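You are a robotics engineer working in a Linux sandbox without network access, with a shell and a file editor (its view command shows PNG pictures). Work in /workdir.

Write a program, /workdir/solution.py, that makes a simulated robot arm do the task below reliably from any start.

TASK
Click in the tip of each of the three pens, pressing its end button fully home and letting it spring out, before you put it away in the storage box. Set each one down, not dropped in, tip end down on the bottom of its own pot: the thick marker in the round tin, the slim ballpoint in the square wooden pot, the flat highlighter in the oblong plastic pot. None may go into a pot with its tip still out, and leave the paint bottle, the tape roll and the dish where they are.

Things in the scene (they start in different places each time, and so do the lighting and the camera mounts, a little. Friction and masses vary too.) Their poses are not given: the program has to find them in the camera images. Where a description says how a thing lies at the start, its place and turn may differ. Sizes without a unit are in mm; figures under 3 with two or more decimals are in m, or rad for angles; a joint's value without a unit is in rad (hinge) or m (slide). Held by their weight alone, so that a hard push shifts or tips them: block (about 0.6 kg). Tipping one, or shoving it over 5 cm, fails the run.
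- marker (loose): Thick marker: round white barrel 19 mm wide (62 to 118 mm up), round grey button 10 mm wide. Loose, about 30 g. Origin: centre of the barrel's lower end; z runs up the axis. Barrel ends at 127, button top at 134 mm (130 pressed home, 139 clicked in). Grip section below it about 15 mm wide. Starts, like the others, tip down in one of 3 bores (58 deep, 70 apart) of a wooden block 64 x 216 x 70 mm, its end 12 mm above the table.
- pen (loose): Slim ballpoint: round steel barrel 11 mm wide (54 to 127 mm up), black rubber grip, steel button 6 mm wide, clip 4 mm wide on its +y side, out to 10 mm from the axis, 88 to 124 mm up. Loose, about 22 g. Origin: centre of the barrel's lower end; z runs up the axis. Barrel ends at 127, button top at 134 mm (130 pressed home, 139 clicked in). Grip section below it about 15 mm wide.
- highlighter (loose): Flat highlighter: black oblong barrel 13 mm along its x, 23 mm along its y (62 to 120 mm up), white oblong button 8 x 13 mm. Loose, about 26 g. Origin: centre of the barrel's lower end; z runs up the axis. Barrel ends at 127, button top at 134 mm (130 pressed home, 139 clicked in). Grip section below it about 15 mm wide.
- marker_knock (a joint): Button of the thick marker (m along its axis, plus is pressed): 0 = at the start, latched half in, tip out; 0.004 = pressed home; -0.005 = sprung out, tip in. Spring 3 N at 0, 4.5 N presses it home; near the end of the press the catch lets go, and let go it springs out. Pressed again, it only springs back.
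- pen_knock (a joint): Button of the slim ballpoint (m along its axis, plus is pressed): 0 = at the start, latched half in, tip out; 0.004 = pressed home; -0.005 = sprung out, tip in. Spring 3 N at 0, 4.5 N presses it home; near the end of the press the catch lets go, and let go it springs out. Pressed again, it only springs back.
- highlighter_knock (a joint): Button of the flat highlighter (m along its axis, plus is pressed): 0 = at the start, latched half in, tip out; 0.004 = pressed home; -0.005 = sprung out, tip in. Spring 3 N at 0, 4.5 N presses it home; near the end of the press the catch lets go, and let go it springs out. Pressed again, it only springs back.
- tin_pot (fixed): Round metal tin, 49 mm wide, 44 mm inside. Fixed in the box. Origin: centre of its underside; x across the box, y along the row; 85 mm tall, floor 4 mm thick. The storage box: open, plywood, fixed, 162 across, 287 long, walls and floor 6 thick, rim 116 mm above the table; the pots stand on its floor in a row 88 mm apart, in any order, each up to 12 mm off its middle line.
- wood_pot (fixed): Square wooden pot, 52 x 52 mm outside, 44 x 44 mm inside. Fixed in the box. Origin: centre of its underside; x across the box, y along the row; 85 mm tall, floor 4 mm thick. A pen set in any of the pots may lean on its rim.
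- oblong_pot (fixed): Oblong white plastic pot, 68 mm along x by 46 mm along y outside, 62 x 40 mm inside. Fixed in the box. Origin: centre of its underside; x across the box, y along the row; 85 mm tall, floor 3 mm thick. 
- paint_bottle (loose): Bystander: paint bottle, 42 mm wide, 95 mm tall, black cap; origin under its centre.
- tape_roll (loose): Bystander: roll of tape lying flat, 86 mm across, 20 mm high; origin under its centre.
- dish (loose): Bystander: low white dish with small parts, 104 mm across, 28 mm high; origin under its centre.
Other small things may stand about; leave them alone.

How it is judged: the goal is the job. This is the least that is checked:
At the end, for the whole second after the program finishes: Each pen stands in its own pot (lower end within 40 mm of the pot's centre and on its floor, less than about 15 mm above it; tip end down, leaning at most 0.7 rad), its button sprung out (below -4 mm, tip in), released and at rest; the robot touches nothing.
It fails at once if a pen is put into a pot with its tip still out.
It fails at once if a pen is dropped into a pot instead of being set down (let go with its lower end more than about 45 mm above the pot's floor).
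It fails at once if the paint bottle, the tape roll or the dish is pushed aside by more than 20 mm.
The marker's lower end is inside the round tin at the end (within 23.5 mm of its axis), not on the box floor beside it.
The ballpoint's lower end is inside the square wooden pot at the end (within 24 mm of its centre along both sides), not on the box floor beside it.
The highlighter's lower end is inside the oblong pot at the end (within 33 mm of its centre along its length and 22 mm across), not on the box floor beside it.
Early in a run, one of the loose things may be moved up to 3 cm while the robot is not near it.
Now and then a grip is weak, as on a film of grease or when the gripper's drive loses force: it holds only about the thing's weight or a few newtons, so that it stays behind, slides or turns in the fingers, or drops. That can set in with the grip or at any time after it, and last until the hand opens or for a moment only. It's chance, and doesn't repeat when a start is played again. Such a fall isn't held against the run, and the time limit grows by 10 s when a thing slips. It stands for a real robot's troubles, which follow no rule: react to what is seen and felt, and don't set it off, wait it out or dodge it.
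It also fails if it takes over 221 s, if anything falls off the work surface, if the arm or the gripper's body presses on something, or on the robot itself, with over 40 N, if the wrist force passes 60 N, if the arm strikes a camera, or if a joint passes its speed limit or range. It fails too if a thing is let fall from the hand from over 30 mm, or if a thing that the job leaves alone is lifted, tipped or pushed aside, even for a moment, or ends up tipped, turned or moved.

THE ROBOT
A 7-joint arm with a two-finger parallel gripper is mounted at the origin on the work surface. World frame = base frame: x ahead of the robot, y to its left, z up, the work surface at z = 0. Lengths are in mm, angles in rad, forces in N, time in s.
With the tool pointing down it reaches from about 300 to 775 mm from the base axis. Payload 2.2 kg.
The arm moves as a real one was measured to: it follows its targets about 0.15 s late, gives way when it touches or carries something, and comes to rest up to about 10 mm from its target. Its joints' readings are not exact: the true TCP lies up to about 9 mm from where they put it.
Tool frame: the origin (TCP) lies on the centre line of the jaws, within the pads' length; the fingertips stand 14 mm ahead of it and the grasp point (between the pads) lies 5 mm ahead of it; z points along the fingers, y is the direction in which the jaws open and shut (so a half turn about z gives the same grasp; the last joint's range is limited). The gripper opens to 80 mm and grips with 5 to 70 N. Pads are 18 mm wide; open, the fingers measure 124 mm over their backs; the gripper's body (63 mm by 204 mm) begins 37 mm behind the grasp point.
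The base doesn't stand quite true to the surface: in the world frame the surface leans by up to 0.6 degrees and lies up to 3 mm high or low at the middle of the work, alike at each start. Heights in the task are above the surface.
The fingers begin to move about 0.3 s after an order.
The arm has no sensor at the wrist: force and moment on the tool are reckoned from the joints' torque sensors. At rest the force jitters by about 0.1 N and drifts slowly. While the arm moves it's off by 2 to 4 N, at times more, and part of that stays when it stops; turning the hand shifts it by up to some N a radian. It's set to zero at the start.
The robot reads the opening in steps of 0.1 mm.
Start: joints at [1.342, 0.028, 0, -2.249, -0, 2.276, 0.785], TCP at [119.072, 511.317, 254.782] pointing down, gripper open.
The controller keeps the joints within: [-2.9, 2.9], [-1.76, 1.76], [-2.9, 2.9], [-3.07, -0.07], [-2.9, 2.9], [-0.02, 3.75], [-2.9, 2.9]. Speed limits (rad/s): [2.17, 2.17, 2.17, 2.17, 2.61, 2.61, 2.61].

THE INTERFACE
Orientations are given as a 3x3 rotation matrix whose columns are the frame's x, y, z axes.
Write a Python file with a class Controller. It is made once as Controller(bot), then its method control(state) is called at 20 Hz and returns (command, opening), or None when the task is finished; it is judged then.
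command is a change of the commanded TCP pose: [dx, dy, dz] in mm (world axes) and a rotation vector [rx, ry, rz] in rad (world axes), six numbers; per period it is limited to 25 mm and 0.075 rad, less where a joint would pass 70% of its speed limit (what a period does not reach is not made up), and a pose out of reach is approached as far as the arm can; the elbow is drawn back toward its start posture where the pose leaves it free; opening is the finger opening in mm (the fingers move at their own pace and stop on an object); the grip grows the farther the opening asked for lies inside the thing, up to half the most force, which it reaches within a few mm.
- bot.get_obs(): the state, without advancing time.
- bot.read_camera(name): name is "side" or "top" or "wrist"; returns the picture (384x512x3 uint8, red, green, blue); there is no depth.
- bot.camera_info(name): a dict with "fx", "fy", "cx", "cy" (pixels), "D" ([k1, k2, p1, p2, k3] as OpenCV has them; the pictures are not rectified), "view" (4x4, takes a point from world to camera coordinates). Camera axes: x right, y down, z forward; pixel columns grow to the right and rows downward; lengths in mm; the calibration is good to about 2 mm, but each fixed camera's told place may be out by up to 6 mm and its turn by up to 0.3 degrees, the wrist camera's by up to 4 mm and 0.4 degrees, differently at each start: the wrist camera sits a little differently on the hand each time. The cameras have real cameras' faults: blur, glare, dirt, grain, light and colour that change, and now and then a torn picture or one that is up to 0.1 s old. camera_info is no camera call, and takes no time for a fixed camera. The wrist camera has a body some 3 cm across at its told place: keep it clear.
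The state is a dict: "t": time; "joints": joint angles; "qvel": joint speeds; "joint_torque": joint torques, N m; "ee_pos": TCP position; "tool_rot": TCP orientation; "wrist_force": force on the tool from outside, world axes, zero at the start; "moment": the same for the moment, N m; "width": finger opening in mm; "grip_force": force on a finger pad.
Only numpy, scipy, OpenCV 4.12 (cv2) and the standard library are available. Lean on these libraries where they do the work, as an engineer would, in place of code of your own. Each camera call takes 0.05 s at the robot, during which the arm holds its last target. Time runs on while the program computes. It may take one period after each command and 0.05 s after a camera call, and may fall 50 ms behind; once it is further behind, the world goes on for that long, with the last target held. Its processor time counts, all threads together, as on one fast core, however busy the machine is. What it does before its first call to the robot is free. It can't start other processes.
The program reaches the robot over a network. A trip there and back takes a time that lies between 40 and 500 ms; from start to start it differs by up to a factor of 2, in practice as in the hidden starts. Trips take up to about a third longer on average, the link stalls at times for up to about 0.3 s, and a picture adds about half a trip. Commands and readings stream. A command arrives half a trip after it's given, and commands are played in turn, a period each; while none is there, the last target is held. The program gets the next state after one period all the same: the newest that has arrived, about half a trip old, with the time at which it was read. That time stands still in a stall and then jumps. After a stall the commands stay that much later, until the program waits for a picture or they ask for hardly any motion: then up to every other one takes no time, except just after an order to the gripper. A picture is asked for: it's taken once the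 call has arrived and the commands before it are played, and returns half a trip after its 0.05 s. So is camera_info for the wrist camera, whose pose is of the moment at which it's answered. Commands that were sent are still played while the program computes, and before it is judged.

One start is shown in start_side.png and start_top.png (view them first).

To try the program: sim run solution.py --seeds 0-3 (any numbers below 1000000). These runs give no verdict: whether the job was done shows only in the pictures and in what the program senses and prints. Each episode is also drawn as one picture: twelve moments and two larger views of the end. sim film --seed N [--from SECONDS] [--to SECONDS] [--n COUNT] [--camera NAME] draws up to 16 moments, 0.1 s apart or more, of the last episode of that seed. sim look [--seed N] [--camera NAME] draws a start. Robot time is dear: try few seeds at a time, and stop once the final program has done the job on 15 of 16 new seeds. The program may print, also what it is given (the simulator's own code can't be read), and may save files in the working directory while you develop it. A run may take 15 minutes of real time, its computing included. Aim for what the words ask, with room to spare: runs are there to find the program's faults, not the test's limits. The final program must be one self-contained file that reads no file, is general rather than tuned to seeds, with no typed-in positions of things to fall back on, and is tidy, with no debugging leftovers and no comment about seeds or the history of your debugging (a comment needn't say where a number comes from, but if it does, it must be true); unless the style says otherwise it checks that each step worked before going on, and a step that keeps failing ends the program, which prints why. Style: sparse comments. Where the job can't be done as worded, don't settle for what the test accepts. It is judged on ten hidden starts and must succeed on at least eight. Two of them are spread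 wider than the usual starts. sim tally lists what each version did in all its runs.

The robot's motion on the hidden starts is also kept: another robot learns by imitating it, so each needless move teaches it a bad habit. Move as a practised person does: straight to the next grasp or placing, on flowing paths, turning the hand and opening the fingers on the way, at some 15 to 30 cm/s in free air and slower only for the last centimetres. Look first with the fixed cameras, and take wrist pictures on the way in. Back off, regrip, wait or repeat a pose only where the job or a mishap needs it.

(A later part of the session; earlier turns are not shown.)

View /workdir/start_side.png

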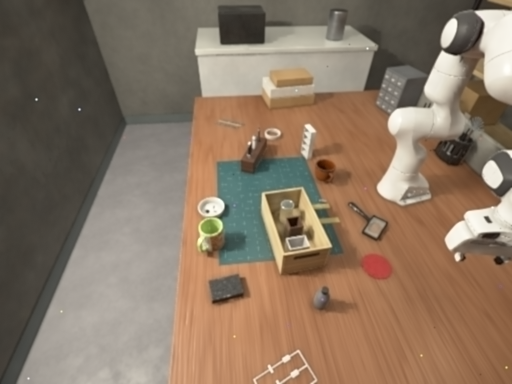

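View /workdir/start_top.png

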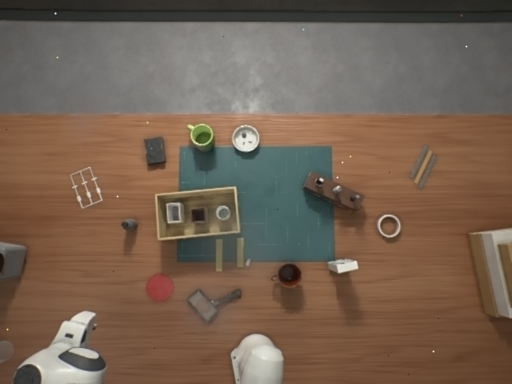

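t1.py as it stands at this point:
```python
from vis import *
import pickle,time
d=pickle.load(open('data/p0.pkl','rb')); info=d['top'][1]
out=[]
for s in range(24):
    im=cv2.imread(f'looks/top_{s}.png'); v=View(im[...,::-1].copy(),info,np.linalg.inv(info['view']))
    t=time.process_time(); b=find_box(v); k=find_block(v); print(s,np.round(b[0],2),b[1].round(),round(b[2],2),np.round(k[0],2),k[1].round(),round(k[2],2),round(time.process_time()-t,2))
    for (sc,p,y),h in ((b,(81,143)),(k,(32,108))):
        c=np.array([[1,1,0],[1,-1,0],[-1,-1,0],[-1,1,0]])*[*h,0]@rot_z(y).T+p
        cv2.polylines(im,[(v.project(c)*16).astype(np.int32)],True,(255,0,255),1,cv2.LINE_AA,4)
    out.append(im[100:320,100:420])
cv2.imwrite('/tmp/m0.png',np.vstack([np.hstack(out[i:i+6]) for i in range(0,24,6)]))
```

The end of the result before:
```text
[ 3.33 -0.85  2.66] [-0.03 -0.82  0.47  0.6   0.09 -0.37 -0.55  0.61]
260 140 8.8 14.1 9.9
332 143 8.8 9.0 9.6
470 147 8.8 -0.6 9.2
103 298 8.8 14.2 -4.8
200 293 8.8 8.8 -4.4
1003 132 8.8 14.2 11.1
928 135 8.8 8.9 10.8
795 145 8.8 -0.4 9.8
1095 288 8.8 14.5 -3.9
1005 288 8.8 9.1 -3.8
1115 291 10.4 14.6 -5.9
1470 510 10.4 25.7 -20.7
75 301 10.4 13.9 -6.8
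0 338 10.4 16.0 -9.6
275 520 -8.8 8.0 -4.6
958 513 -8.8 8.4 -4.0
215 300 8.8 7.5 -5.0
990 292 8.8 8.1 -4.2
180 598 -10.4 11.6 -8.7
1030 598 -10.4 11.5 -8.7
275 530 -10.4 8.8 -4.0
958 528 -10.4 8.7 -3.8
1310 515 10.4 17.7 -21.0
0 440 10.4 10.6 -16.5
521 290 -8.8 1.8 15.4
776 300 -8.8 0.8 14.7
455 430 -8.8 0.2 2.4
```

```bash
cd /workdir; cat > v2.py <<'E'
import itertools
import cv2
import numpy as np
from scipy import optimize
from scipy.spatial.transform import Rotation

def rot_z(a):
    c, s = np.cos(a), np.sin(a)
    return np.array([[c, -s, 0], [s, c, 0], [0, 0, 1.0]])

def frame(pos, rot):
    out = np.eye(4)
    out[:3, :3], out[:3, 3] = rot, pos
    return out

def ring(r, z, n=20):
    a = np.arange(n) * 2 * np.pi / n
    return np.c_[r * np.cos(a), r * np.sin(a), np.full(n, z)]

def rect(w, l, z):
    return np.array([[w, l, 0], [-w, l, 0], [-w, -l, 0], [w, -l, 0]]) / 2 + [0, 0, z]

def pen_parts(name, top=134):
    if name == "marker":
        return [ring(5, top), np.r_[ring(5, top), ring(5, 127)], np.r_[ring(7, 127), ring(9.5, 118), ring(9.5, 62)], np.r_[ring(7.5, 62), ring(7.5, 58)]]
    if name == "pen":
        return [ring(3, top), np.r_[ring(3, top), ring(3, 127)], np.r_[ring(4.5, 127), ring(5.5, 124), ring(5.5, 58)], ring(8, 58)]
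    return [rect(8, 13, top), np.r_[rect(8, 13, top), rect(8, 13, 127)], np.r_[rect(11, 18, 127), rect(11, 18, 120)], np.r_[rect(13, 23, 120), rect(13, 23, 64)], ring(8, 58)]

BLOCK = [rect(64, 216, 70), np.r_[rect(64, 216, 70), rect(64, 216, 0)]]

def placed(parts, pos, yaw=0.0):
    return [p @ rot_z(yaw).T + pos for p in parts]

class View:
    def __init__(self, rgb, info, pose):
        self.k = np.array([[info["fx"], 0, info["cx"]], [0, info["fy"], info["cy"]], [0, 0, 1]])
        self.rgb = cv2.undistort(rgb, self.k, np.asarray(info["D"], float))
        self.pose = pose
        self.log = np.log(self.rgb.astype(np.float32) + 12)
        self.hidden = np.ones(rgb.shape[:2], np.uint8)
        self.hidden[4:-4, 4:-4] = 0
        self.tensors = {}

    def project(self, pts):
        c = (pts - self.pose[:3, 3]) @ (self.pose[:3, :3] @ self.k.T)
        return c[..., :2] / np.maximum(c[..., 2:], 1.0)

    def fill(self, mask, part, value=1):
        hull = cv2.convexHull(np.clip(self.project(part), -2000, 2000).astype(np.float32))
        return cv2.fillConvexPoly(mask, np.round(hull * 8).astype(np.int32), value, shift=3)

    def outline(self, parts, spacing=5, hollow=False):
        """Points on the visible outlines of convex parts, nearest part first, with image normals."""
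        taken, pts, normals = self.hidden.copy(), [], []
        for part in parts:
            uv = self.project(part)
            idx = cv2.convexHull(uv.astype(np.float32), returnPoints=False)[:, 0]
            run = np.r_[0, np.cumsum(np.linalg.norm(uv[np.roll(idx, -1)] - uv[idx], axis=1))]
            at = np.arange(spacing / 2, min(run[-1], 4000), spacing)
            i = np.searchsorted(run, at) - 1
            a, b = idx[i], np.roll(idx, -1)[i]
            p = part[a] + (part[b] - part[a]) * ((at - run[i]) / np.diff(run)[i])[:, None]
            n = (uv[b] - uv[a])[:, ::-1] * [1, -1] / np.diff(run)[i][:, None]
            free = self.sample(taken, self.project(p)[None], 1, cv2.INTER_NEAREST)[0] == 0
            pts.append(p[free])
            normals.append(n[free])
            if not hollow:
                taken |= cv2.dilate(self.fill(np.zeros_like(taken), part), np.ones((3, 3)))
        return np.concatenate(pts), np.concatenate(normals)

    @staticmethod
    def sample(image, uv, border=0, how=cv2.INTER_LINEAR):
        return cv2.remap(image, uv.astype(np.float32), None, how, borderValue=border)

    def tensor(self, blur):
        if blur not in self.tensors:
            img = cv2.GaussianBlur(cv2.medianBlur(self.log, 3), (0, 0), blur)
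            gx, gy = (cv2.Sobel(img, -1, *d, scale=blur / 8) for d in ((1, 0), (0, 1)))
            j = cv2.merge([cv2.transform(a, np.ones((1, 3))) for a in (gx * gx, gx * gy, gy * gy)])
            energy = j[..., 0] + j[..., 2]
            j /= (energy + 0.7 * cv2.blur(np.minimum(energy, 0.02), (19, 19)) + 3e-4)[..., None]
            j[self.hidden > 0] = (0.1, 0, 0.1)
            self.tensors[blur] = j
        return self.tensors[blur]

    def support(self, pts, normals, blur):
        """Mean edge evidence, 0 to 1, for each set of points in a batch."""
        if not len(normals):
            return np.zeros(len(pts))
        j = self.sample(self.tensor(blur), self.project(pts), (0.1, 0, 0.1))
        nx, ny = normals.T
        w = np.c_[nx * nx - 0.5 * ny * ny, 3 * nx * ny, ny * ny - 0.5 * nx * nx].astype(np.float32)
        return j.reshape(len(j), -1) @ w.ravel() / len(w)

def moved(pts, centre, d):
    d = np.atleast_2d(d)
    rel = pts - centre
    c, s = np.cos(d[:, 3:]), np.sin(d[:, 3:])
    return np.stack([c * rel[:, 0] - s * rel[:, 1], s * rel[:, 0] + c * rel[:, 1], 0 * c + rel[:, 2]], -1) + (centre + d[:, :3])[:, None]

def fit(view, model, pose, reach, step, blur=1.0, spacing=5, hollow=False):
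    """Best (x, y, z, yaw) of model(pose) within reach: a grid search, then a polish."""
    pose, reach, step = (np.array(a, float) for a in (pose, reach, step))
    pts, normals = view.outline(model(pose), spacing, hollow)
    def cost(d):
        d = np.atleast_2d(d)
        return -view.support(moved(pts, pose[:3], d), normals, blur) + 0.02 * ((d / (reach + 1e-6)) ** 2).sum(1)
    grid = np.array(list(itertools.product(*(np.arange(-(r // s), r // s + 1) * s for r, s in zip(reach, step)))))
    best = grid[np.argmin(np.concatenate([cost(g) for g in np.array_split(grid, len(grid) // 500 + 1)]))]
    axes = np.diag(step)[reach > 0]
    n = len(axes)
    res = optimize.minimize(lambda a: cost(best + a @ axes)[0], np.zeros(n), method="Nelder-Mead",
                            options=dict(initial_simplex=np.r_[np.zeros((1, n)), 0.5 * np.eye(n)], xatol=0.03, fatol=1e-3))
    return pose + best + res.x @ axes, -res.fun

def finger_edges(width):
    """Outlines of the pads and their carriers in the tool frame."""
    side = np.array([[8.8, 0, -4], [8.8, 9, -4], [8.8, 9, 10.2], [8.8, 0, 10.2]])
    back = np.array([[8.8, 0, -4], [8.8, 8, -4], [-8.8, 8, -4], [-8.8, 0, -4]])
    carrier = side * [1, 0.58, 1] + [0, 9, 0]
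    return [(p + [0, width / 2, 0]) * [1, s, 1] for s in (1, -1) for p in (side, back, carrier)]

def finger_solids(width):
    tip = np.r_[rect(20, 17, 13), rect(20, 17, -6)] + [0, 7.5, 0]
    shank = np.r_[rect(24, 9, -4) + [0, 12, 0], rect(26, 18, -30) + [0, 22, 0]]
    return [(p + [0, width / 2, 0]) * [1, s, 1] for s in (1, -1) for p in (tip, shank)]

def calibrate(rgb, info, mount, width):
    view = View(rgb, info, mount)
    model = lambda p: placed(finger_edges(width), p[:3])
    pose, _ = fit(view, model, [-1.5, 0, -1, 0], [6, 5, 5, 0], [1, 1, 1.5, 1], 2.0, 5, True)
    pose, score = fit(view, model, pose, [2, 2, 2, 0], [.5, .5, .5, 1], 1.0, 3, True)
    return pose[:3], score

def wrist_view(rgb, info, mount, o):
    hand = frame(o["ee_pos"], o["tool_rot"])
    view = View(rgb, info, hand @ mount)
    for part in finger_solids(o["width"]):
        view.fill(view.hidden, part @ hand[:3, :3].T + hand[:3, 3])
    return view

def bore(block, i):
    return block[:3] + rot_z(block[3]) @ [0, 70 * (i - 1), 12]

def block_model(pens):
    def model(pose):
        parts = [p for i, (name, top, turn) in pens.items() for p in placed(pen_parts(name, top), bore(pose, i), pose[3] + turn)]
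        return parts + placed(BLOCK, pose[:3], pose[3])
    return model
E
cat > t6.py <<'E'
import pickle,time;from v2 import *
np.set_printoptions(precision=2,suppress=True,linewidth=200)
def draw(v,parts,hollow=False):
    im=cv2.resize(v.rgb[...,::-1],None,fx=1.5,fy=1.5,interpolation=cv2.INTER_CUBIC); 
    h=cv2.resize(v.hidden,None,fx=1.5,fy=1.5)>0; im[h]=im[h]//2+np.uint8([60,0,0])
    for u in v.project(v.outline(parts,4,hollow)[0]): cv2.circle(im,tuple((((u+.5)*1.5-.5)*8).round().astype(int)),8,(0,255,0),-1,cv2.LINE_AA,3)
    return im
if __name__=='__main__':
 ims=[]
 for f,names in (('e1',('marker','highlighter','pen')),('e2',('pen','marker','highlighter'))):
  d=pickle.load(open(f'data/{f}.pkl','rb')); o=d['obs'];info=d['wrist'][1]
  M=np.linalg.inv(frame(o['ee_pos'],o['tool_rot']))@np.linalg.inv(info['view'])
  t=time.process_time();off,sc=calibrate(d['wrist'][0],info,M,80.06);print(off,sc,time.process_time()-t)
  M2=M.copy();M2[:3,3]-=off
  for m in (M,M2):
   for tag,im,o in d['pics'][:4]:
    t=time.process_time()
    v=wrist_view(im,info,m,o); model=block_model({i:(n,134,0) for i,n in enumerate(names)})
    p=np.r_[d['block'][0][:2],0,d['block'][1]]
    p,s0=fit(v,block_model({}),p,[40,40,0,.2],[3,3,1,.04],3.0,12)
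    p,s=fit(v,model,p,[4,4,12,.03],[2,2,3,.015],2.0,6)
    p,s=fit(v,model,p,[2,2,4,.02],[1,1,2,.01],1.0,4)
    print(tag,p,round(s0,2),round(s,2),round(time.process_time()-t,2))
    if m is M2 and tag!='a': ims.append(draw(v,model(p)))
 for s in (1,2,6,9,11): print(s,calibrate(cv2.imread(f'looks/wrist_{s}.png')[...,::-1].copy(),info,M,80.06))
 cv2.imwrite('/tmp/m0.png',np.vstack([np.hstack(ims[i:i+3]) for i in range(0,6,3)]))
E
python3 t6.py
```

View /tmp/m0.png

```text
[-0.36 -0.19 -3.26] 0.6920069453677905 0.04425597400000003
a [443.68 259.89   8.82   0.18] 0.55 0.58 0.08
b [442.47 261.27   8.39   0.19] 0.54 0.63 0.12
c [443.93 260.3    3.24   0.18] 0.72 0.59 0.25
d [442.95 258.75   6.1    0.18] 0.72 0.62 0.18
a [444.04 259.75   5.48   0.18] 0.61 0.57 0.07
b [442.79 261.08   5.05   0.19] 0.59 0.63 0.13
c [443.92 260.46   0.78   0.18] 0.73 0.6 0.26
d [443.01 259.11   3.03   0.18] 0.76 0.62 0.12
[-3.91  0.08 -1.21] 0.6181720998274673 0.03271350499999981
a [ 442.05 -311.42    1.9    -0.34] 0.55 0.59 0.08
b [ 443.05 -310.3     1.7    -0.34] 0.58 0.59 0.13
c [ 445.72 -316.57    1.91   -0.34] 0.65 0.66 0.26
d [ 445.25 -315.96    2.28   -0.34] 0.65 0.71 0.17
a [ 445.82 -312.58    0.72   -0.34] 0.55 0.59 0.07
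b [ 446.79 -311.46    0.45   -0.34] 0.59 0.59 0.13
c [ 446.91 -312.74    0.23   -0.34] 0.68 0.67 0.25
d [ 446.36 -312.37    0.91   -0.34] 0.67 0.69 0.12
1 (array([-2.88, -3.24, -2.36]), np.float64(0.660497233342677))
2 (array([-3.87,  0.11, -1.25]), np.float64(0.617769375471603))
6 (array([-1.03,  0.63, -4.58]), np.float64(0.6069471607364288))
9 (array([-1.16,  0.87, -2.68]), np.float64(0.6943273919840781))
11 (array([-4.35,  0.28, -0.55]), np.float64(0.6730924244038782))
```

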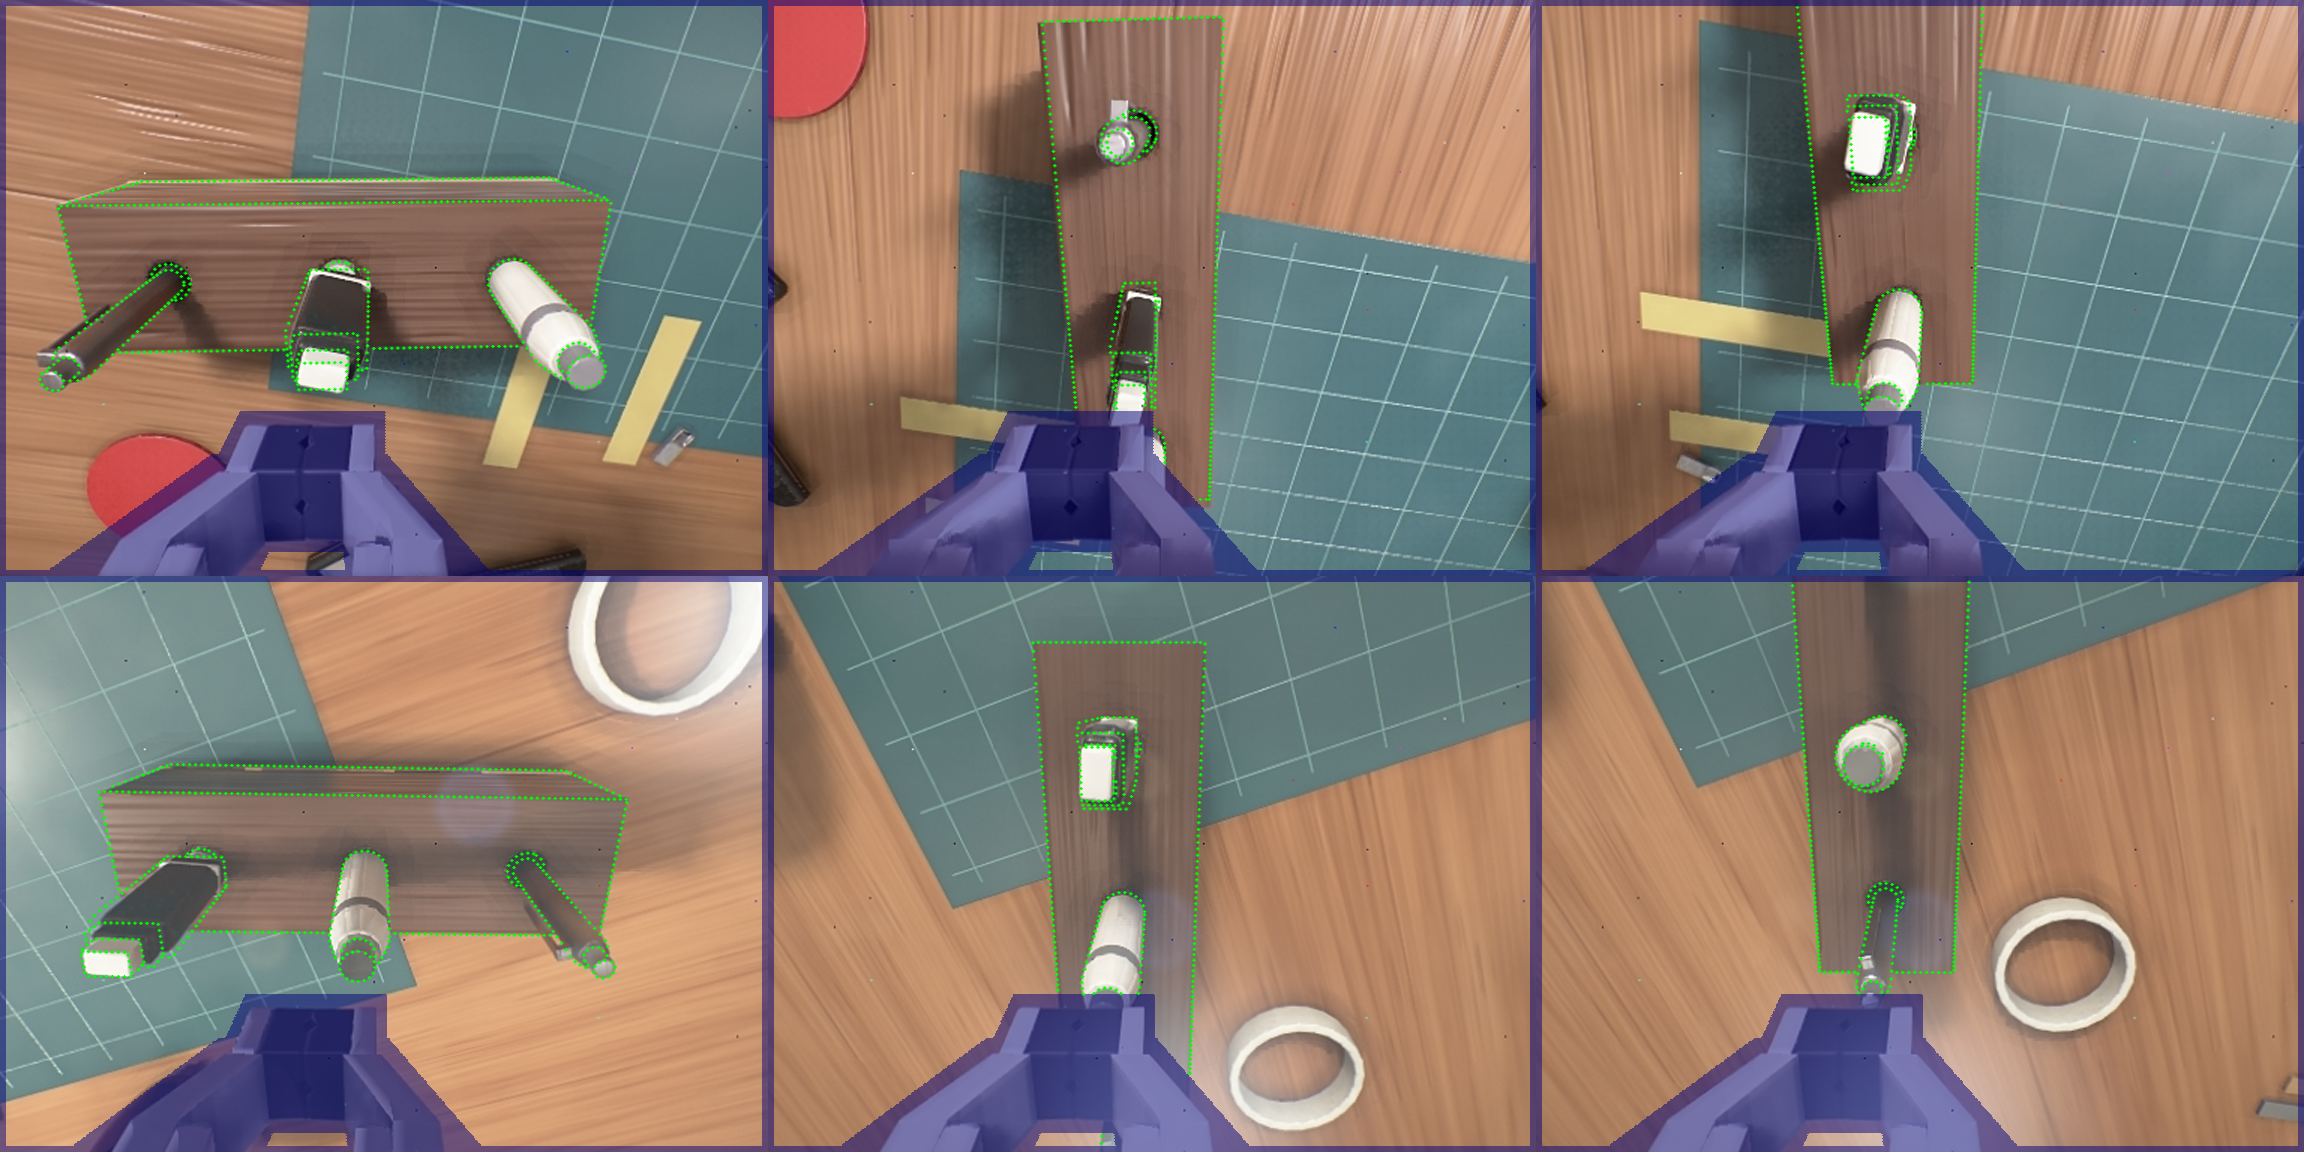

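```bash
cd /workdir; cat > solution.py <<'E'
"""Click in three pens and put each into its own pot. Lengths in mm, angles in rad."""
import itertools

import cv2
import numpy as np
from scipy import optimize
from scipy.spatial.transform import Rotation

PENS = ("marker", "pen", "highlighter")
BARREL = {"marker": 19, "pen": 11, "highlighter": 13}
BORE_FLOOR, POT_FLOOR, POT_RIM, BOX_RIM = 12, 10, 91, 116
BUTTON_HOME, BUTTON_START, BUTTON_OUT = 130, 134, 139
FINGERTIP, GRASP_POINT = 14, 5
HOLD_AT = 110
OPEN = 42
CARRY = 168
PERIOD = 0.05
UP = np.array([0, 0, 1.0])


class Failure(Exception):
    pass


def rot_z(a):
    return Rotation.from_rotvec(a * UP).as_matrix()


def frame(pos, rot):
    out = np.eye(4)
    out[:3, :3], out[:3, 3] = rot, pos
    return out


def ring(r, z, n=20):
    a = np.arange(n) * 2 * np.pi / n
    return np.c_[r * np.cos(a), r * np.sin(a), np.full(n, z)]


def rect(w, l, z, radius=0):
    corners = np.array([[1, 1, 0], [-1, 1, 0], [-1, -1, 0], [1, -1, 0]]) * [w / 2 - radius, l / 2 - radius, 0]
    return (corners[:, None] + ring(radius, z, 12 if radius else 1)).reshape(-1, 3)


def placed(parts, pos, yaw=0.0):
    rot = rot_z(yaw)
    return [p @ rot.T + pos for p in parts]


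def pen_parts(name, top):
    """Convex parts from the top down: button face, button, barrel, mouth of the bore."""
    if name == "marker":
        face, barrel = ring(5, top), [np.r_[ring(7, 127), ring(9.5, 118), ring(9.5, 62)]]
    elif name == "pen":
        face, barrel = ring(3, top), [np.r_[ring(4.5, 127), ring(5.5, 124), ring(5.5, 58)]]
    else:
        face = rect(8, 13, top, 1.5)
        barrel = [np.r_[rect(11, 18, 127, 2), rect(11, 18, 120, 2)], np.r_[rect(13, 23, 120, 4), rect(13, 23, 64, 4)]]
    return [face, np.r_[face, face + (127 - top) * UP], *barrel, ring(8, 58)]


BLOCK = [rect(64, 216, 70), np.r_[rect(64, 216, 70), rect(64, 216, 0)]]
BOX = [rect(162, 287, BOX_RIM), rect(150, 275, BOX_RIM)]
POTS = {"marker": [ring(24.5, POT_RIM, 32), ring(22, POT_RIM, 32)],
        "pen": [rect(52, 52, POT_RIM), rect(44, 44, POT_RIM)],
        "highlighter": [rect(68, 46, POT_RIM), rect(62, 40, POT_RIM)]}


def bore(block, i):
    return block[:3] + rot_z(block[3]) @ [0, 70 * (i - 1), BORE_FLOOR]


def slot(box, i):
    return box[:3] + rot_z(box[3]) @ [0, 88 * (i - 1), 0]


def both_fingers(parts, width):
    return [(p + [0, width / 2, 0]) * [1, s, 1] for s in (1, -1) for p in parts]


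def pad_faces(width):
    side = np.array([[8.8, 0, -4], [8.8, 9, -4], [8.8, 9, 10.2], [8.8, 0, 10.2]])
    back = np.array([[8.8, 0, -4], [8.8, 8, -4], [-8.8, 8, -4], [-8.8, 0, -4]])
    return both_fingers([side, back, side * [1, 0.58, 1] + [0, 9, 0]], width)


def finger_solids(width):
    tip = np.r_[rect(20, 17, 11), rect(20, 17, -6)] + [0, 7.5, 0]
    shank = np.r_[rect(24, 9, -4) + [0, 12, 0], rect(26, 18, -30) + [0, 22, 0]]
    return both_fingers([tip, shank], width)


def sample(image, uv, border=0, how=cv2.INTER_LINEAR):
    return cv2.remap(image, uv.astype(np.float32), None, how, borderValue=border)


class View:
    """An undistorted picture and the pose of the camera that took it."""

    def __init__(self, rgb, info, pose):
        self.k = np.array([[info["fx"], 0, info["cx"]], [0, info["fy"], info["cy"]], [0, 0, 1]])
        self.rgb = cv2.undistort(rgb, self.k, np.asarray(info["D"], float))
        self.pose = pose
        self.log = np.log(self.rgb.astype(np.float32) + 12)
        self.hidden = np.ones(rgb.shape[:2], np.uint8)
        self.hidden[4:-4, 4:-4] = 0
        self.tensors = {}

    def project(self, pts):
        c = (pts - self.pose[:3, 3]) @ (self.pose[:3, :3] @ self.k.T)
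        return c[..., :2] / np.maximum(c[..., 2:], 1.0)

    def mask(self, parts):
        out = np.zeros_like(self.hidden)
        for part in parts:
            hull = cv2.convexHull(np.clip(self.project(part), -2000, 2000).astype(np.float32))
            cv2.fillConvexPoly(out, np.round(hull * 8).astype(np.int32), 1, shift=3)
        return out

    def brightness(self, parts, without=()):
        area = self.mask(parts) > (self.mask(without) | self.hidden)
        return np.median(self.log[area, 1:].mean(1)) if area.sum() > 8 else np.nan

    def plane(self, image, centre, yaw, half, step):
        """The image resampled on a level grid: rows along x, columns along y."""
        xs, ys = (np.arange(-round(h / step), round(h / step) + 1) * step for h in half)
        grid = np.stack(np.meshgrid(xs, ys, [0.0], indexing="ij"), -1)[:, :, 0] @ rot_z(yaw).T + centre
        uv = self.project(grid).astype(np.float32)
        return cv2.remap(image, uv, None, cv2.INTER_LINEAR, borderMode=cv2.BORDER_REPLICATE), grid

    def outline(self, parts, spacing, hollow=False):
        """Points on the visible outlines of convex parts (nearest first) and their image normals."""
        taken, pts, normals = self.hidden.copy(), [np.zeros((0, 3))], [np.zeros((0, 2))]
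        for part in parts:
            uv = self.project(part)
            start = cv2.convexHull(uv.astype(np.float32), returnPoints=False)[:, 0]
            end = np.roll(start, -1)
            length = np.linalg.norm(uv[end] - uv[start], axis=1)
            run = np.r_[0, np.cumsum(length)]
            at = np.arange(spacing / 2, min(run[-1], 4000), spacing)
            if not len(at):
                continue
            i = np.searchsorted(run, at) - 1
            a, b = start[i], end[i]
            p = part[a] + (part[b] - part[a]) * ((at - run[i]) / length[i])[:, None]
            free = sample(taken, self.project(p)[None], 1, cv2.INTER_NEAREST)[0] == 0
            pts.append(p[free])
            normals.append(((uv[b] - uv[a])[:, ::-1] * [1, -1] / length[i, None])[free])
            if not hollow:
                taken |= cv2.dilate(self.mask([part]), np.ones((3, 3)))
        return np.concatenate(pts), np.concatenate(normals)

    def tensor(self, blur):
        """Colour structure tensor, scaled by local contrast so that wood grain counts little."""
        if blur not in self.tensors:
            img = cv2.GaussianBlur(cv2.medianBlur(self.log, 3), (0, 0), blur)
            gx, gy = (cv2.Sobel(img, -1, *d, scale=blur / 8) for d in ((1, 0), (0, 1)))
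            j = cv2.merge([cv2.transform(a, np.ones((1, 3))) for a in (gx * gx, gx * gy, gy * gy)])
            energy = j[..., 0] + j[..., 2]
            j /= (energy + 0.7 * cv2.blur(np.minimum(energy, 0.02), (19, 19)) + 3e-4)[..., None]
            j[self.hidden > 0] = (0.1, 0, 0.1)
            self.tensors[blur] = j
        return self.tensors[blur]

    def support(self, pts, normals, blur):
        """Mean edge evidence, at most 1, for each set of points in a batch."""
        if not len(normals):
            return np.zeros(len(pts))
        j = sample(self.tensor(blur), self.project(pts), (0.1, 0, 0.1))
        nx, ny = normals.T
        w = np.c_[nx * nx - 0.5 * ny * ny, 3 * nx * ny, ny * ny - 0.5 * nx * nx].astype(np.float32)
        return j.reshape(len(j), -1) @ w.ravel() / len(w)

    def fit(self, parts, pose, reach, step, blur, hollow=False):
        """Best (x, y, z, yaw) of the parts within reach of pose, and its edge evidence."""
        pose, reach, step = (np.array(a, float) for a in (pose, reach, step))
        pts, normals = self.outline(placed(parts, pose[:3], pose[3]), 3 * blur, hollow)
        x, y, z = (pts - pose[:3]).T

        def cost(d):
            d = np.atleast_2d(d)
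            c, s = np.cos(d[:, 3:]), np.sin(d[:, 3:])
            moved = np.stack([c * x - s * y, s * x + c * y, 0 * c + z], -1) + (pose + d)[:, None, :3]
            return 0.02 * ((d / (reach + 1e-6)) ** 2).sum(1) - self.support(moved, normals, blur)

        ticks = (np.arange(-round(r / s), round(r / s) + 1) * s for r, s in zip(reach, step))
        grid = np.array(list(itertools.product(*ticks)))
        best = grid[np.argmin(np.concatenate([cost(g) for g in np.array_split(grid, len(grid) // 400 + 1)]))]
        axes = np.diag(step)[reach > 0]
        simplex = np.r_[np.zeros((1, len(axes))), 0.5 * np.eye(len(axes))]
        res = optimize.minimize(lambda a: cost(best + a @ axes)[0], simplex[0], method="Nelder-Mead",
                                options=dict(initial_simplex=simplex, xatol=0.03, fatol=1e-3))
        return pose + best + res.x @ axes, -res.fun


def ramp(a, zero, one):
    return np.clip((a - zero) / (one - zero), 0, 1)


def along(a, n, axis):
    return cv2.blur(a, (1, n) if axis == 0 else (n, 1))


def search_table(top, image, height, yaws, score, allowed):
    """Best (x, y, 0, yaw) for a score map that is worked out on 3 mm cells at the given height."""
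    flat, grid = top.plane(image, [540, 0, height], 0, (330, 540), 3)
    radius = np.hypot(grid[..., 0], grid[..., 1])
    allowed = np.uint8(allowed(grid) & (radius > 330) & (radius < 780))
    h, w = allowed.shape
    found = []
    for yaw in yaws:
        c, s = abs(np.cos(yaw)), abs(np.sin(yaw))
        size = int(w * c + h * s), int(w * s + h * c)
        turn = cv2.getRotationMatrix2D(((w - 1) / 2, (h - 1) / 2), -np.degrees(yaw), 1)
        turn[:, 2] += np.subtract(size, (w, h)) / 2
        scores = score(cv2.warpAffine(flat, turn, size, borderMode=cv2.BORDER_REPLICATE))
        _, best, _, at = cv2.minMaxLoc(scores, cv2.warpAffine(allowed, turn, size))
        j, i = cv2.invertAffineTransform(turn) @ [*at, 1]
        found.append((np.r_[grid[0, 0, :2] + [3 * i, 3 * j], 0, yaw], best))
    return max(found, key=lambda f: f[1])


def find_box(top):
    def score(lum):
        sides = []
        for axis, offset, length in ((0, 26, 91), (1, 47, 49)):
            a, b = lum - np.roll(lum, 2, axis), lum - np.roll(lum, -2, axis)
            ridge = along(np.clip(np.minimum(a, b) / 2 + (a + b) / 4, -0.1, 0.2), length, 1 - axis)
            sides += [np.roll(ridge, k, axis) for k in (offset, -offset)]
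        return (sum(sides) / 4 + np.minimum.reduce(sides)) / 2

    return search_table(top, top.log[..., :2].mean(2), BOX_RIM, np.radians(np.arange(-90, 90, 2.5)), score, lambda g: True)


def find_block(top, box):
    """The block is as red as the table, but darker and less yellow."""
    log = cv2.medianBlur(top.log, 3)
    middle = log[60:-60, 60:-60]
    r, g, b = cv2.split(log - np.median(middle[middle[..., 0] - middle[..., 1] > 0.05], 0))
    like = ramp(r - g, -0.25, -0.12) * ramp(r - g, 0.25, 0.12) * ramp(g - b, -0.03, -0.11) * ramp(g, 0.05, -0.2)

    def score(img):
        like = img[..., 3].copy()
        inner, outer = cv2.blur(like, (71, 21)), cv2.blur(like, (85, 35))
        sides = []
        for axis, offset, length in ((0, 11, 69), (1, 36, 19)):
            d = along(np.roll(img, 1, axis) - np.roll(img, -1, axis), 9, 1 - axis)
            edge = along(np.minimum(np.sqrt((d * d) @ np.float32([1, 1, 1, 0])), 0.3), length, 1 - axis)
            sides += [np.roll(edge, k, axis) for k in (offset, -offset)]
        return 1.7 * inner - 1.4 * outer + sum(sides) / 4 + np.minimum.reduce(sides)

    def beside_box(grid):
        return (abs((grid - box[:3]) @ rot_z(box[3]))[..., :2] > [105, 170]).any(-1)

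    return search_table(top, np.dstack([top.log, like]), 70, np.radians(np.arange(-90, 90, 4)), score, beside_box)


def best_order(scores):
    """Assign one name to each of three places; scores[i][name]. Also gives the lead over the runner-up."""
    ranked = sorted(((sum(s[n] for s, n in zip(scores, order)), order) for order in itertools.permutations(PENS)), reverse=True)
    return ranked[0][1], ranked[0][0] - ranked[1][0]


def find_pots(top, box):
    """Which pot stands where: the wooden one is dark, the others show a pale rim."""
    x, y = np.meshgrid(*[np.arange(-26, 27) * 1.5] * 2, indexing="ij")
    inset = {"marker": np.hypot(x, y) - 23, "highlighter": np.maximum(abs(x) - 32.5, abs(y) - 21.5)}
    shapes = {n: np.float32(np.exp(-(d / 3.5) ** 2) + 0.3 * (d < 0)) for n, d in inset.items()}
    shapes["pen"] = -np.float32(ramp(np.maximum(abs(x), abs(y)), 28, 20))
    scores, places = [], []
    for i in range(3):
        patch, grid = top.plane(top.log[..., 2].copy(), slot(box, i) + POT_RIM * UP, box[3], (57, 45), 1.5)
        peaks = {n: cv2.minMaxLoc(cv2.matchTemplate(patch, s, cv2.TM_CCOEFF_NORMED)) for n, s in shapes.items()}
        scores.append({n: p[1] for n, p in peaks.items()})
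        places.append({n: grid[p[3][1] + 26, p[3][0] + 26] - POT_RIM * UP for n, p in peaks.items()})
    order, lead = best_order(scores)
    return {n: p[n] for n, p in zip(order, places)}, lead


def name_pens(view, block):
    """Which pen stands in which bore, from outlines and from light and dark."""
    wood = view.brightness(placed(BLOCK[:1], block[:3], block[3]))
    scores = [{} for _ in range(3)]
    for i, name in itertools.product(range(3), PENS):
        parts = pen_parts(name, BUTTON_START)
        pose, edges = view.fit(parts, [*bore(block, i), block[3]], [2, 2, 0, 0], [1, 1, 1, 1], 1.0)
        parts = placed(parts, pose[:3], pose[3])
        barrel = view.brightness(parts[2:-1], parts[:2])
        shade = {"marker": barrel - wood, "pen": 0, "highlighter": (view.brightness(parts[:1]) - barrel) / 2}[name]
        scores[i][name] = edges + 0.5 * np.nan_to_num(shade)
    return best_order(scores)


def button_height(view, name, pose):
    """Height of the button's top on the pen, and how much better that fits than the other state."""
    tops = np.arange(132, 141.1, 0.5)
    evidence = []
    for top in tops:
        pts, normals = view.outline(placed(pen_parts(name, top)[:2], pose[:3], pose[3]), 1.5)
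        evidence.append(view.support(pts[None], normals, 1.0)[0])
    evidence = np.array(evidence)
    out = tops > (BUTTON_START + BUTTON_OUT) / 2
    return tops[evidence.argmax()], evidence[out].max() - evidence[~out].max()


def hand_down(yaw, pos):
    """Tool pointing down at this yaw or half a turn from it, whichever keeps the last joint mid-range."""
    middle = np.arctan2(pos[1], pos[0]) + 1.2
    return rot_z(middle + (yaw - middle + np.pi / 2) % np.pi - np.pi / 2) @ np.diag([1.0, -1, -1])


def ease(u):
    u = np.clip(u, 0, 1)
    return u - np.sin(2 * np.pi * u) / (2 * np.pi)


class Controller:
    def __init__(self, bot):
        self.bot = bot
        self.state = bot.get_obs()
        self.pos, self.rot = self.state["ee_pos"].copy(), self.state["tool_rot"].copy()
        self.sag, self.twist = np.zeros(3), np.eye(3)
        self.opening = 80
        self.steps = self.job()

    def control(self, state):
        self.state = state
        try:
            return next(self.steps, None)
        except Failure as why:
            print("Stopped:", why)
            return None

    def command(self, pos, rot):
        change = np.r_[pos - self.pos, Rotation.from_matrix(rot @ self.rot.T).as_rotvec()]
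        self.pos, self.rot = pos, rot
        return change, self.opening

    def hold(self, seconds):
        for _ in range(round(seconds / PERIOD)):
            yield np.zeros(6), self.opening

    def move(self, *legs):
        """Legs are (position, rotation or None, mean speed, share of the leg before it that it overlaps)."""
        pos0, rot0 = pos, rot = self.pos, self.rot
        plan, end, span = [], 0, 0
        for goal, turned, speed, overlap in legs:
            goal = goal - self.sag
            turned = rot if turned is None else self.twist.T @ turned
            turn = Rotation.from_matrix(turned @ rot.T).as_rotvec()
            before, span = span, max(np.linalg.norm(goal - pos) / speed, np.linalg.norm(turn) / 0.6, 0.35)
            start = end - overlap * min(before, span)
            plan.append((start, span, goal - pos, turn))
            pos, rot, end = goal, turned, start + span
        for t in np.arange(PERIOD, end + PERIOD, PERIOD):
            pos, rot = pos0, rot0
            for start, span, shift, turn in plan:
                f = ease((t - start) / span)
                pos, rot = pos + f * shift, Rotation.from_rotvec(f * turn).as_matrix() @ rot
            yield self.command(pos, rot)

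    def look(self):
        yield from self.hold(0.2)
        rgb = self.bot.read_camera("wrist")
        self.state = s = self.bot.get_obs()
        self.sag, self.twist = s["ee_pos"] - self.pos, s["tool_rot"] @ self.rot.T
        view = View(rgb, self.lens, frame(s["ee_pos"], s["tool_rot"]) @ self.mount)
        view.hidden |= view.mask([p @ s["tool_rot"].T + s["ee_pos"] for p in finger_solids(s["width"])])
        return view

    def survey(self):
        info = self.bot.camera_info("top")
        top = View(self.bot.read_camera("top"), info, np.linalg.inv(info["view"]))
        self.box, a = find_box(top)
        self.block, b = find_block(top, self.box)
        self.pots, c = find_pots(top, self.box)
        print("survey", self.box, a, self.block, b, self.pots, c)

    def calibrate(self):
        """Correct the wrist camera's told place from where it sees the pads."""
        self.lens = self.bot.camera_info("wrist")
        s = self.bot.get_obs()
        self.mount = np.linalg.inv(self.lens["view"] @ frame(s["ee_pos"], s["tool_rot"]))
        view, pads = View(self.bot.read_camera("wrist"), self.lens, self.mount), pad_faces(80)
        pose, _ = view.fit(pads, [-1.5, 0, -1, 0], [6, 5, 6, 0], [1, 1, 1.5, 1], 2.0, True)
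        pose, score = view.fit(pads, pose, [2, 2, 2, 0], [0.5, 0.5, 0.5, 1], 1.0, True)
        self.mount[:3, 3] -= pose[:3]
        print("calibrate", pose, score)

    def fit_block(self, view, top, depth):
        parts = [p for name, i in self.standing.items() for p in placed(pen_parts(name, top), bore(np.zeros(4), i))] + BLOCK
        pose, _ = view.fit(parts, self.block, [39, 39, 0, 0.2], [3, 3, 1, 0.04], 3.0)
        pose, _ = view.fit(parts, pose, [4, 4, depth, 0.03], [2, 2, 3, 0.015], 2.0)
        self.block, score = view.fit(parts, pose, [1, 1, 2, 0.01], [1, 1, 2, 0.01], 1.0)
        print("block", self.block, score)
        return score

    def above(self, name, height):
        return bore(self.block, self.standing[name]) + height * UP

    def click(self, names):
        rot = hand_down(self.block[3] + np.pi / 2, self.block)
        legs = []
        for name in names:
            clear = self.above(name, BUTTON_OUT + FINGERTIP + 10)
            legs += [(clear, rot, 150, 0.4), (self.above(name, BUTTON_HOME + FINGERTIP - 12), None, 35, 0.3),
                     (clear, None, 60, -0.3)]
        yield from self.move(*legs)

    def job(self):
        self.survey()
        self.calibrate()
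        self.opening = 0
        rot = hand_down(self.block[3] + np.pi / 2, self.block)
        yield from self.move((self.block[:3] - 25 * rot[:, 0] + 250 * UP, rot, 200, 0))
        view = yield from self.look()
        self.standing = {}
        self.fit_block(view, BUTTON_START, 15)
        order, lead = name_pens(view, self.block)
        print(order, lead)
        self.standing = {name: i for i, name in enumerate(order)}
        self.fit_block(view, BUTTON_START, 9)
        names = sorted(PENS, key=lambda n: np.linalg.norm(self.above(n, 0) - self.box[:3]))
        yield from self.click(names[::-1])
        self.opening = OPEN
        for name in names:
            rot = hand_down(self.block[3] + np.pi / 2, self.block)
            if name == names[0]:
                yield from self.move((self.above(name, 180), rot, 30, 0))
            else:
                yield from self.move((self.pos + self.sag + 75 * UP, None, 120, 0), (self.above(name, 180), rot, 200, 0.4))
            view = yield from self.look()
            self.fit_block(view, BUTTON_OUT, 3)
            pose, score = view.fit(pen_parts(name, BUTTON_OUT)[2:], [*self.above(name, 0), self.block[3]],
                                   [2, 2, 0, 0.6 * (name == "highlighter")], [1, 1, 1, 0.1], 1.0)
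            print(name, pose - np.r_[self.above(name, 0), self.block[3]], score, button_height(view, name, pose))
            foot = pose[:3]
            yield from self.move((foot + (HOLD_AT + GRASP_POINT) * UP, hand_down(pose[3] + np.pi / 2, foot), 65, 0))
            self.opening = 0
            for _ in range(60):
                yield from self.hold(PERIOD)
                if self.state["grip_force"] > 10:
                    break
            s = self.state
            held = s["tool_rot"].T @ (foot - s["ee_pos"])
            print("grip", s["t"], s["width"], s["grip_force"], s["ee_pos"] - foot, held, s["wrist_force"])
            del self.standing[name]
            height = CARRY + HOLD_AT + GRASP_POINT
            rot = hand_down(self.box[3] + np.pi / 2, self.box)
            yield from self.move((foot + (height - BORE_FLOOR) * UP, None, 110, 0), (self.pots[name] + height * UP, rot, 200, 0.45))
            view = yield from self.look()
            s = self.state
            box, a = view.fit(BOX, self.box, [21, 21, 0, 0.04], [3, 3, 1, 0.02], 3.0, True)
            box, a = view.fit(BOX, box, [4, 4, 12, 0.02], [2, 2, 3, 0.01], 1.0, True)
            pot, b = view.fit(POTS[name], np.r_[self.pots[name] + box[:3] - self.box[:3], box[3]], [10, 10, 0, 0], [1, 1, 1, 1], 1.0, True)
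            print("pot", box - self.box, a, pot[:3] - self.pots[name], b, s["width"], s["grip_force"])
            seat = pot[:3] + (POT_FLOOR + HOLD_AT + GRASP_POINT) * UP
            yield from self.move((seat + 110 * UP, rot, 100, 0), (seat + 15 * UP, None, 110, 0.8), (seat - 4 * UP, None, 30, 0.6))
            yield from self.hold(1.0)
            s = self.state
            print("seat", s["t"], s["ee_pos"] - seat, s["wrist_force"])
            self.opening = OPEN
            yield from self.hold(0.7)
        yield from self.move((self.pos + self.sag + 75 * UP, None, 120, 0))
        yield from self.hold(0.3)
E
cat > hook.py <<'E'


import pickle, os, time
np.set_printoptions(precision=2, suppress=True, linewidth=200)
class Spy:
    def __init__(s, bot, rec): s.bot, s.rec = bot, rec
    def get_obs(s): return s.bot.get_obs()
    def camera_info(s, n):
        s.rec['info'][n] = i = s.bot.camera_info(n); return i
    def read_camera(s, n):
        im = s.bot.read_camera(n); s.rec['pics'].append((n, im, s.bot.get_obs())); return im
Base = Controller
class Controller(Base):
    def __init__(s, bot):
        s.rec = dict(info={}, pics=[], log=[])
        s.file = 'data/r%d.pkl' % (time.time_ns() // 1000000 % 10**9)
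        print(s.file)
        Base.__init__(s, Spy(bot, s.rec)); s.n = 0
    def save(s):
        s.rec['mount'] = getattr(s, 'mount', None); pickle.dump(s.rec, open(s.file, 'wb'))
    def control(s, st):
        try: out = Base.control(s, st)
        except Exception:
            s.save(); raise
        s.rec['log'].append((st, s.pos.copy(), s.rot.copy(), s.opening, getattr(s, 'sent', None)))
        if out is None or len(s.rec['log']) % 100 == 0: s.save()
        return out
E
cat > t1.py <<'E'
from solution import *
import pickle,time,sys
np.set_printoptions(precision=2, suppress=True, linewidth=200)
d=pickle.load(open('data/p0.pkl','rb')); info=d['top'][1]
out=[];a=int(sys.argv[1])
for s in range(a,a+24):
    im=cv2.imread(f'looks/top_{s}.png'); v=View(im[...,::-1].copy(),info,np.linalg.inv(info['view'])); im=cv2.resize(v.rgb[...,::-1],None,fx=1,fy=1)
    t=time.process_time(); b=find_box(v); k=find_block(v,b[0]); pots,l=find_pots(v,b[0]); print(s,b,k,list(pots),round(l,2),round(time.process_time()-t,2))
    for c in placed(BOX[:1],b[0][:3],b[0][3])+placed(BLOCK[:1],k[0][:3],k[0][3])+[placed(POTS[n],p,b[0][3])[0] for n,p in pots.items()]:
        cv2.polylines(im,[(v.project(c)*16).astype(np.int32)],True,(255,0,255),1,cv2.LINE_AA,4)
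    out.append(im[100:320,100:420])
cv2.imwrite('/tmp/m0.png',np.vstack([np.hstack(out[i:i+6]) for i in range(0,24,6)]))
E
python3 t1.py 0
```

View /tmp/m0.png

```text
0 (array([517.4 , 298.1 ,   0.  ,   0.13]), 0.18619371950626373) (array([ 469.18, -121.05,    0.  ,    0.03]), 1.0902053117752075) ['highlighter', 'marker', 'pen'] 0.28 0.58
1 (array([ 624.79, -224.41,    0.  ,   -0.04]), 0.15614373981952667) (array([601.18, 108.84,   0.  ,   0.38]), 0.8071779012680054) ['pen', 'highlighter', 'marker'] 0.49 0.54
2 (array([561.29, 270.71,   0.  ,  -0.26]), 0.1845231056213379) (array([ 459.  , -326.97,    0.  ,   -0.31]), 1.1725590229034424) ['pen', 'marker', 'highlighter'] 0.19 0.53
3 (array([ 546.32, -276.42,    0.  ,   -0.22]), 0.1321236789226532) (array([458.62, 262.86,   0.  ,   0.17]), 1.0863364934921265) ['highlighter', 'marker', 'pen'] 0.6 0.52
4 (array([544.92, 261.11,   0.  ,  -0.17]), 0.12852010130882263) (array([674.43, -75.49,   0.  ,  -0.17]), 1.0552340745925903) ['highlighter', 'pen', 'marker'] 0.62 0.53
5 (array([ 744.18, -147.89,    0.  ,    1.31]), 0.04193860664963722) (array([418.4 , 286.47,   0.  ,  -0.17]), 1.1585108041763306) ['highlighter', 'marker', 'pen'] 0.06 0.55
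6 (array([456.45, 249.73,   0.  ,  -0.09]), 0.08096128702163696) (array([ 478.9 , -116.44,    0.  ,   -0.03]), 1.1423856019973755) ['marker', 'pen', 'highlighter'] 0.53 0.55
7 (array([ 527.2 , -160.66,    0.  ,    0.17]), 0.20000000298023224) (array([550.55, 186.63,   0.  ,   0.1 ]), 1.1713088750839233) ['pen', 'highlighter', 'marker'] 0.62 0.54
8 (array([586.23, 184.17,   0.  ,  -0.09]), 0.13431641459465027) (array([ 535.49, -214.79,    0.  ,    0.03]), 1.2416093349456787) ['pen', 'highlighter', 'marker'] 0.62 0.55
9 (array([ 489.25, -140.94,    0.  ,    0.26]), 0.11819092929363251) (array([583.48, 216.15,   0.  ,   0.03]), 1.2004660367965698) ['pen', 'highlighter', 'marker'] 0.74 0.55
10 (array([483.16, 200.96,   0.  ,   0.22]), 0.11920326948165894) (array([ 555.3 , -191.04,    0.  ,   -0.45]), 1.143011450767517) ['pen', 'highlighter', 'marker'] 0.64 0.54
11 (array([541.51, 228.59,   0.  ,  -0.22]), 0.040999311953783035) (array([437.15, 538.24,   0.  ,   0.03]), 0.5243791937828064) ['highlighter', 'pen', 'marker'] 0.64 0.54
12 (array([ 501.72, -241.95,    0.  ,   -0.22]), 0.17028847336769104) (array([569.39, 179.56,   0.  ,   0.1 ]), 1.1546311378479004) ['pen', 'marker', 'highlighter'] 0.57 0.53
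13 (array([ 685.75, -203.66,    0.  ,   -0.26]), 0.12970788776874542) (array([525.35, 288.52,   0.  ,   0.38]), 0.7132852673530579) ['highlighter', 'pen', 'marker'] 0.63 0.54
14 (array([ 501.32, -315.25,    0.  ,    0.13]), 0.19982537627220154) (array([592.41, 217.98,   0.  ,   0.66]), 0.8482387065887451) ['marker', 'pen', 'highlighter'] 0.66 0.56
15 (array([606.64, 253.83,   0.  ,  -0.04]), 0.1513012945652008) (array([ 629.04, -185.35,    0.  ,    0.17]), 1.0805552005767822) ['marker', 'highlighter', 'pen'] 0.52 0.55
16 (array([ 484.54, -290.39,    0.  ,    0.22]), 0.09283234179019928) (array([525.84,  37.11,   0.  ,   0.17]), 1.2091180086135864) ['marker', 'highlighter', 'pen'] 0.71 0.52
17 (array([593.92, 175.02,   0.  ,   0.04]), 0.19275698065757751) (array([ 537.08, -169.5 ,    0.  ,   -0.03]), 0.9211193323135376) ['highlighter', 'marker', 'pen'] 0.36 0.53
18 (array([ 627.43, -207.67,    0.  ,    0.09]), 0.06483515352010727) (array([488.32,  72.73,   0.  ,  -0.66]), 1.1249830722808838) ['highlighter', 'marker', 'pen'] 0.5 0.53
19 (array([ 465.77, -259.99,    0.  ,    0.04]), 0.09356263279914856) (array([610.5 , 121.55,   0.  ,  -0.24]), 1.21735680103302) ['marker', 'pen', 'highlighter'] 0.84 0.53
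20 (array([ 510.93, -356.75,    0.  ,    0.31]), 0.04477597400546074) (array([659.46, 116.02,   0.  ,  -0.17]), 1.0545179843902588) ['highlighter', 'pen', 'marker'] 0.31 0.52
21 (array([606.98, 174.62,   0.  ,  -0.26]), 0.18826016783714294) (array([ 617.05, -277.39,    0.  ,   -0.31]), 1.0346676111221313) ['marker', 'highlighter', 'pen'] 0.38 0.54
22 (array([ 546.42, -181.41,    0.  ,    0.22]), 0.17649756371974945) (array([567.82, 137.16,   0.  ,   0.1 ]), 1.1381500959396362) ['marker', 'highlighter', 'pen'] 0.58 0.53
23 (array([520.77, 158.75,   0.  ,  -0.17]), 0.19720417261123657) (array([ 535.94, -286.33,    0.  ,   -0.38]), 1.0276243686676025) ['marker', 'highlighter', 'pen'] 0.57 0.53
```

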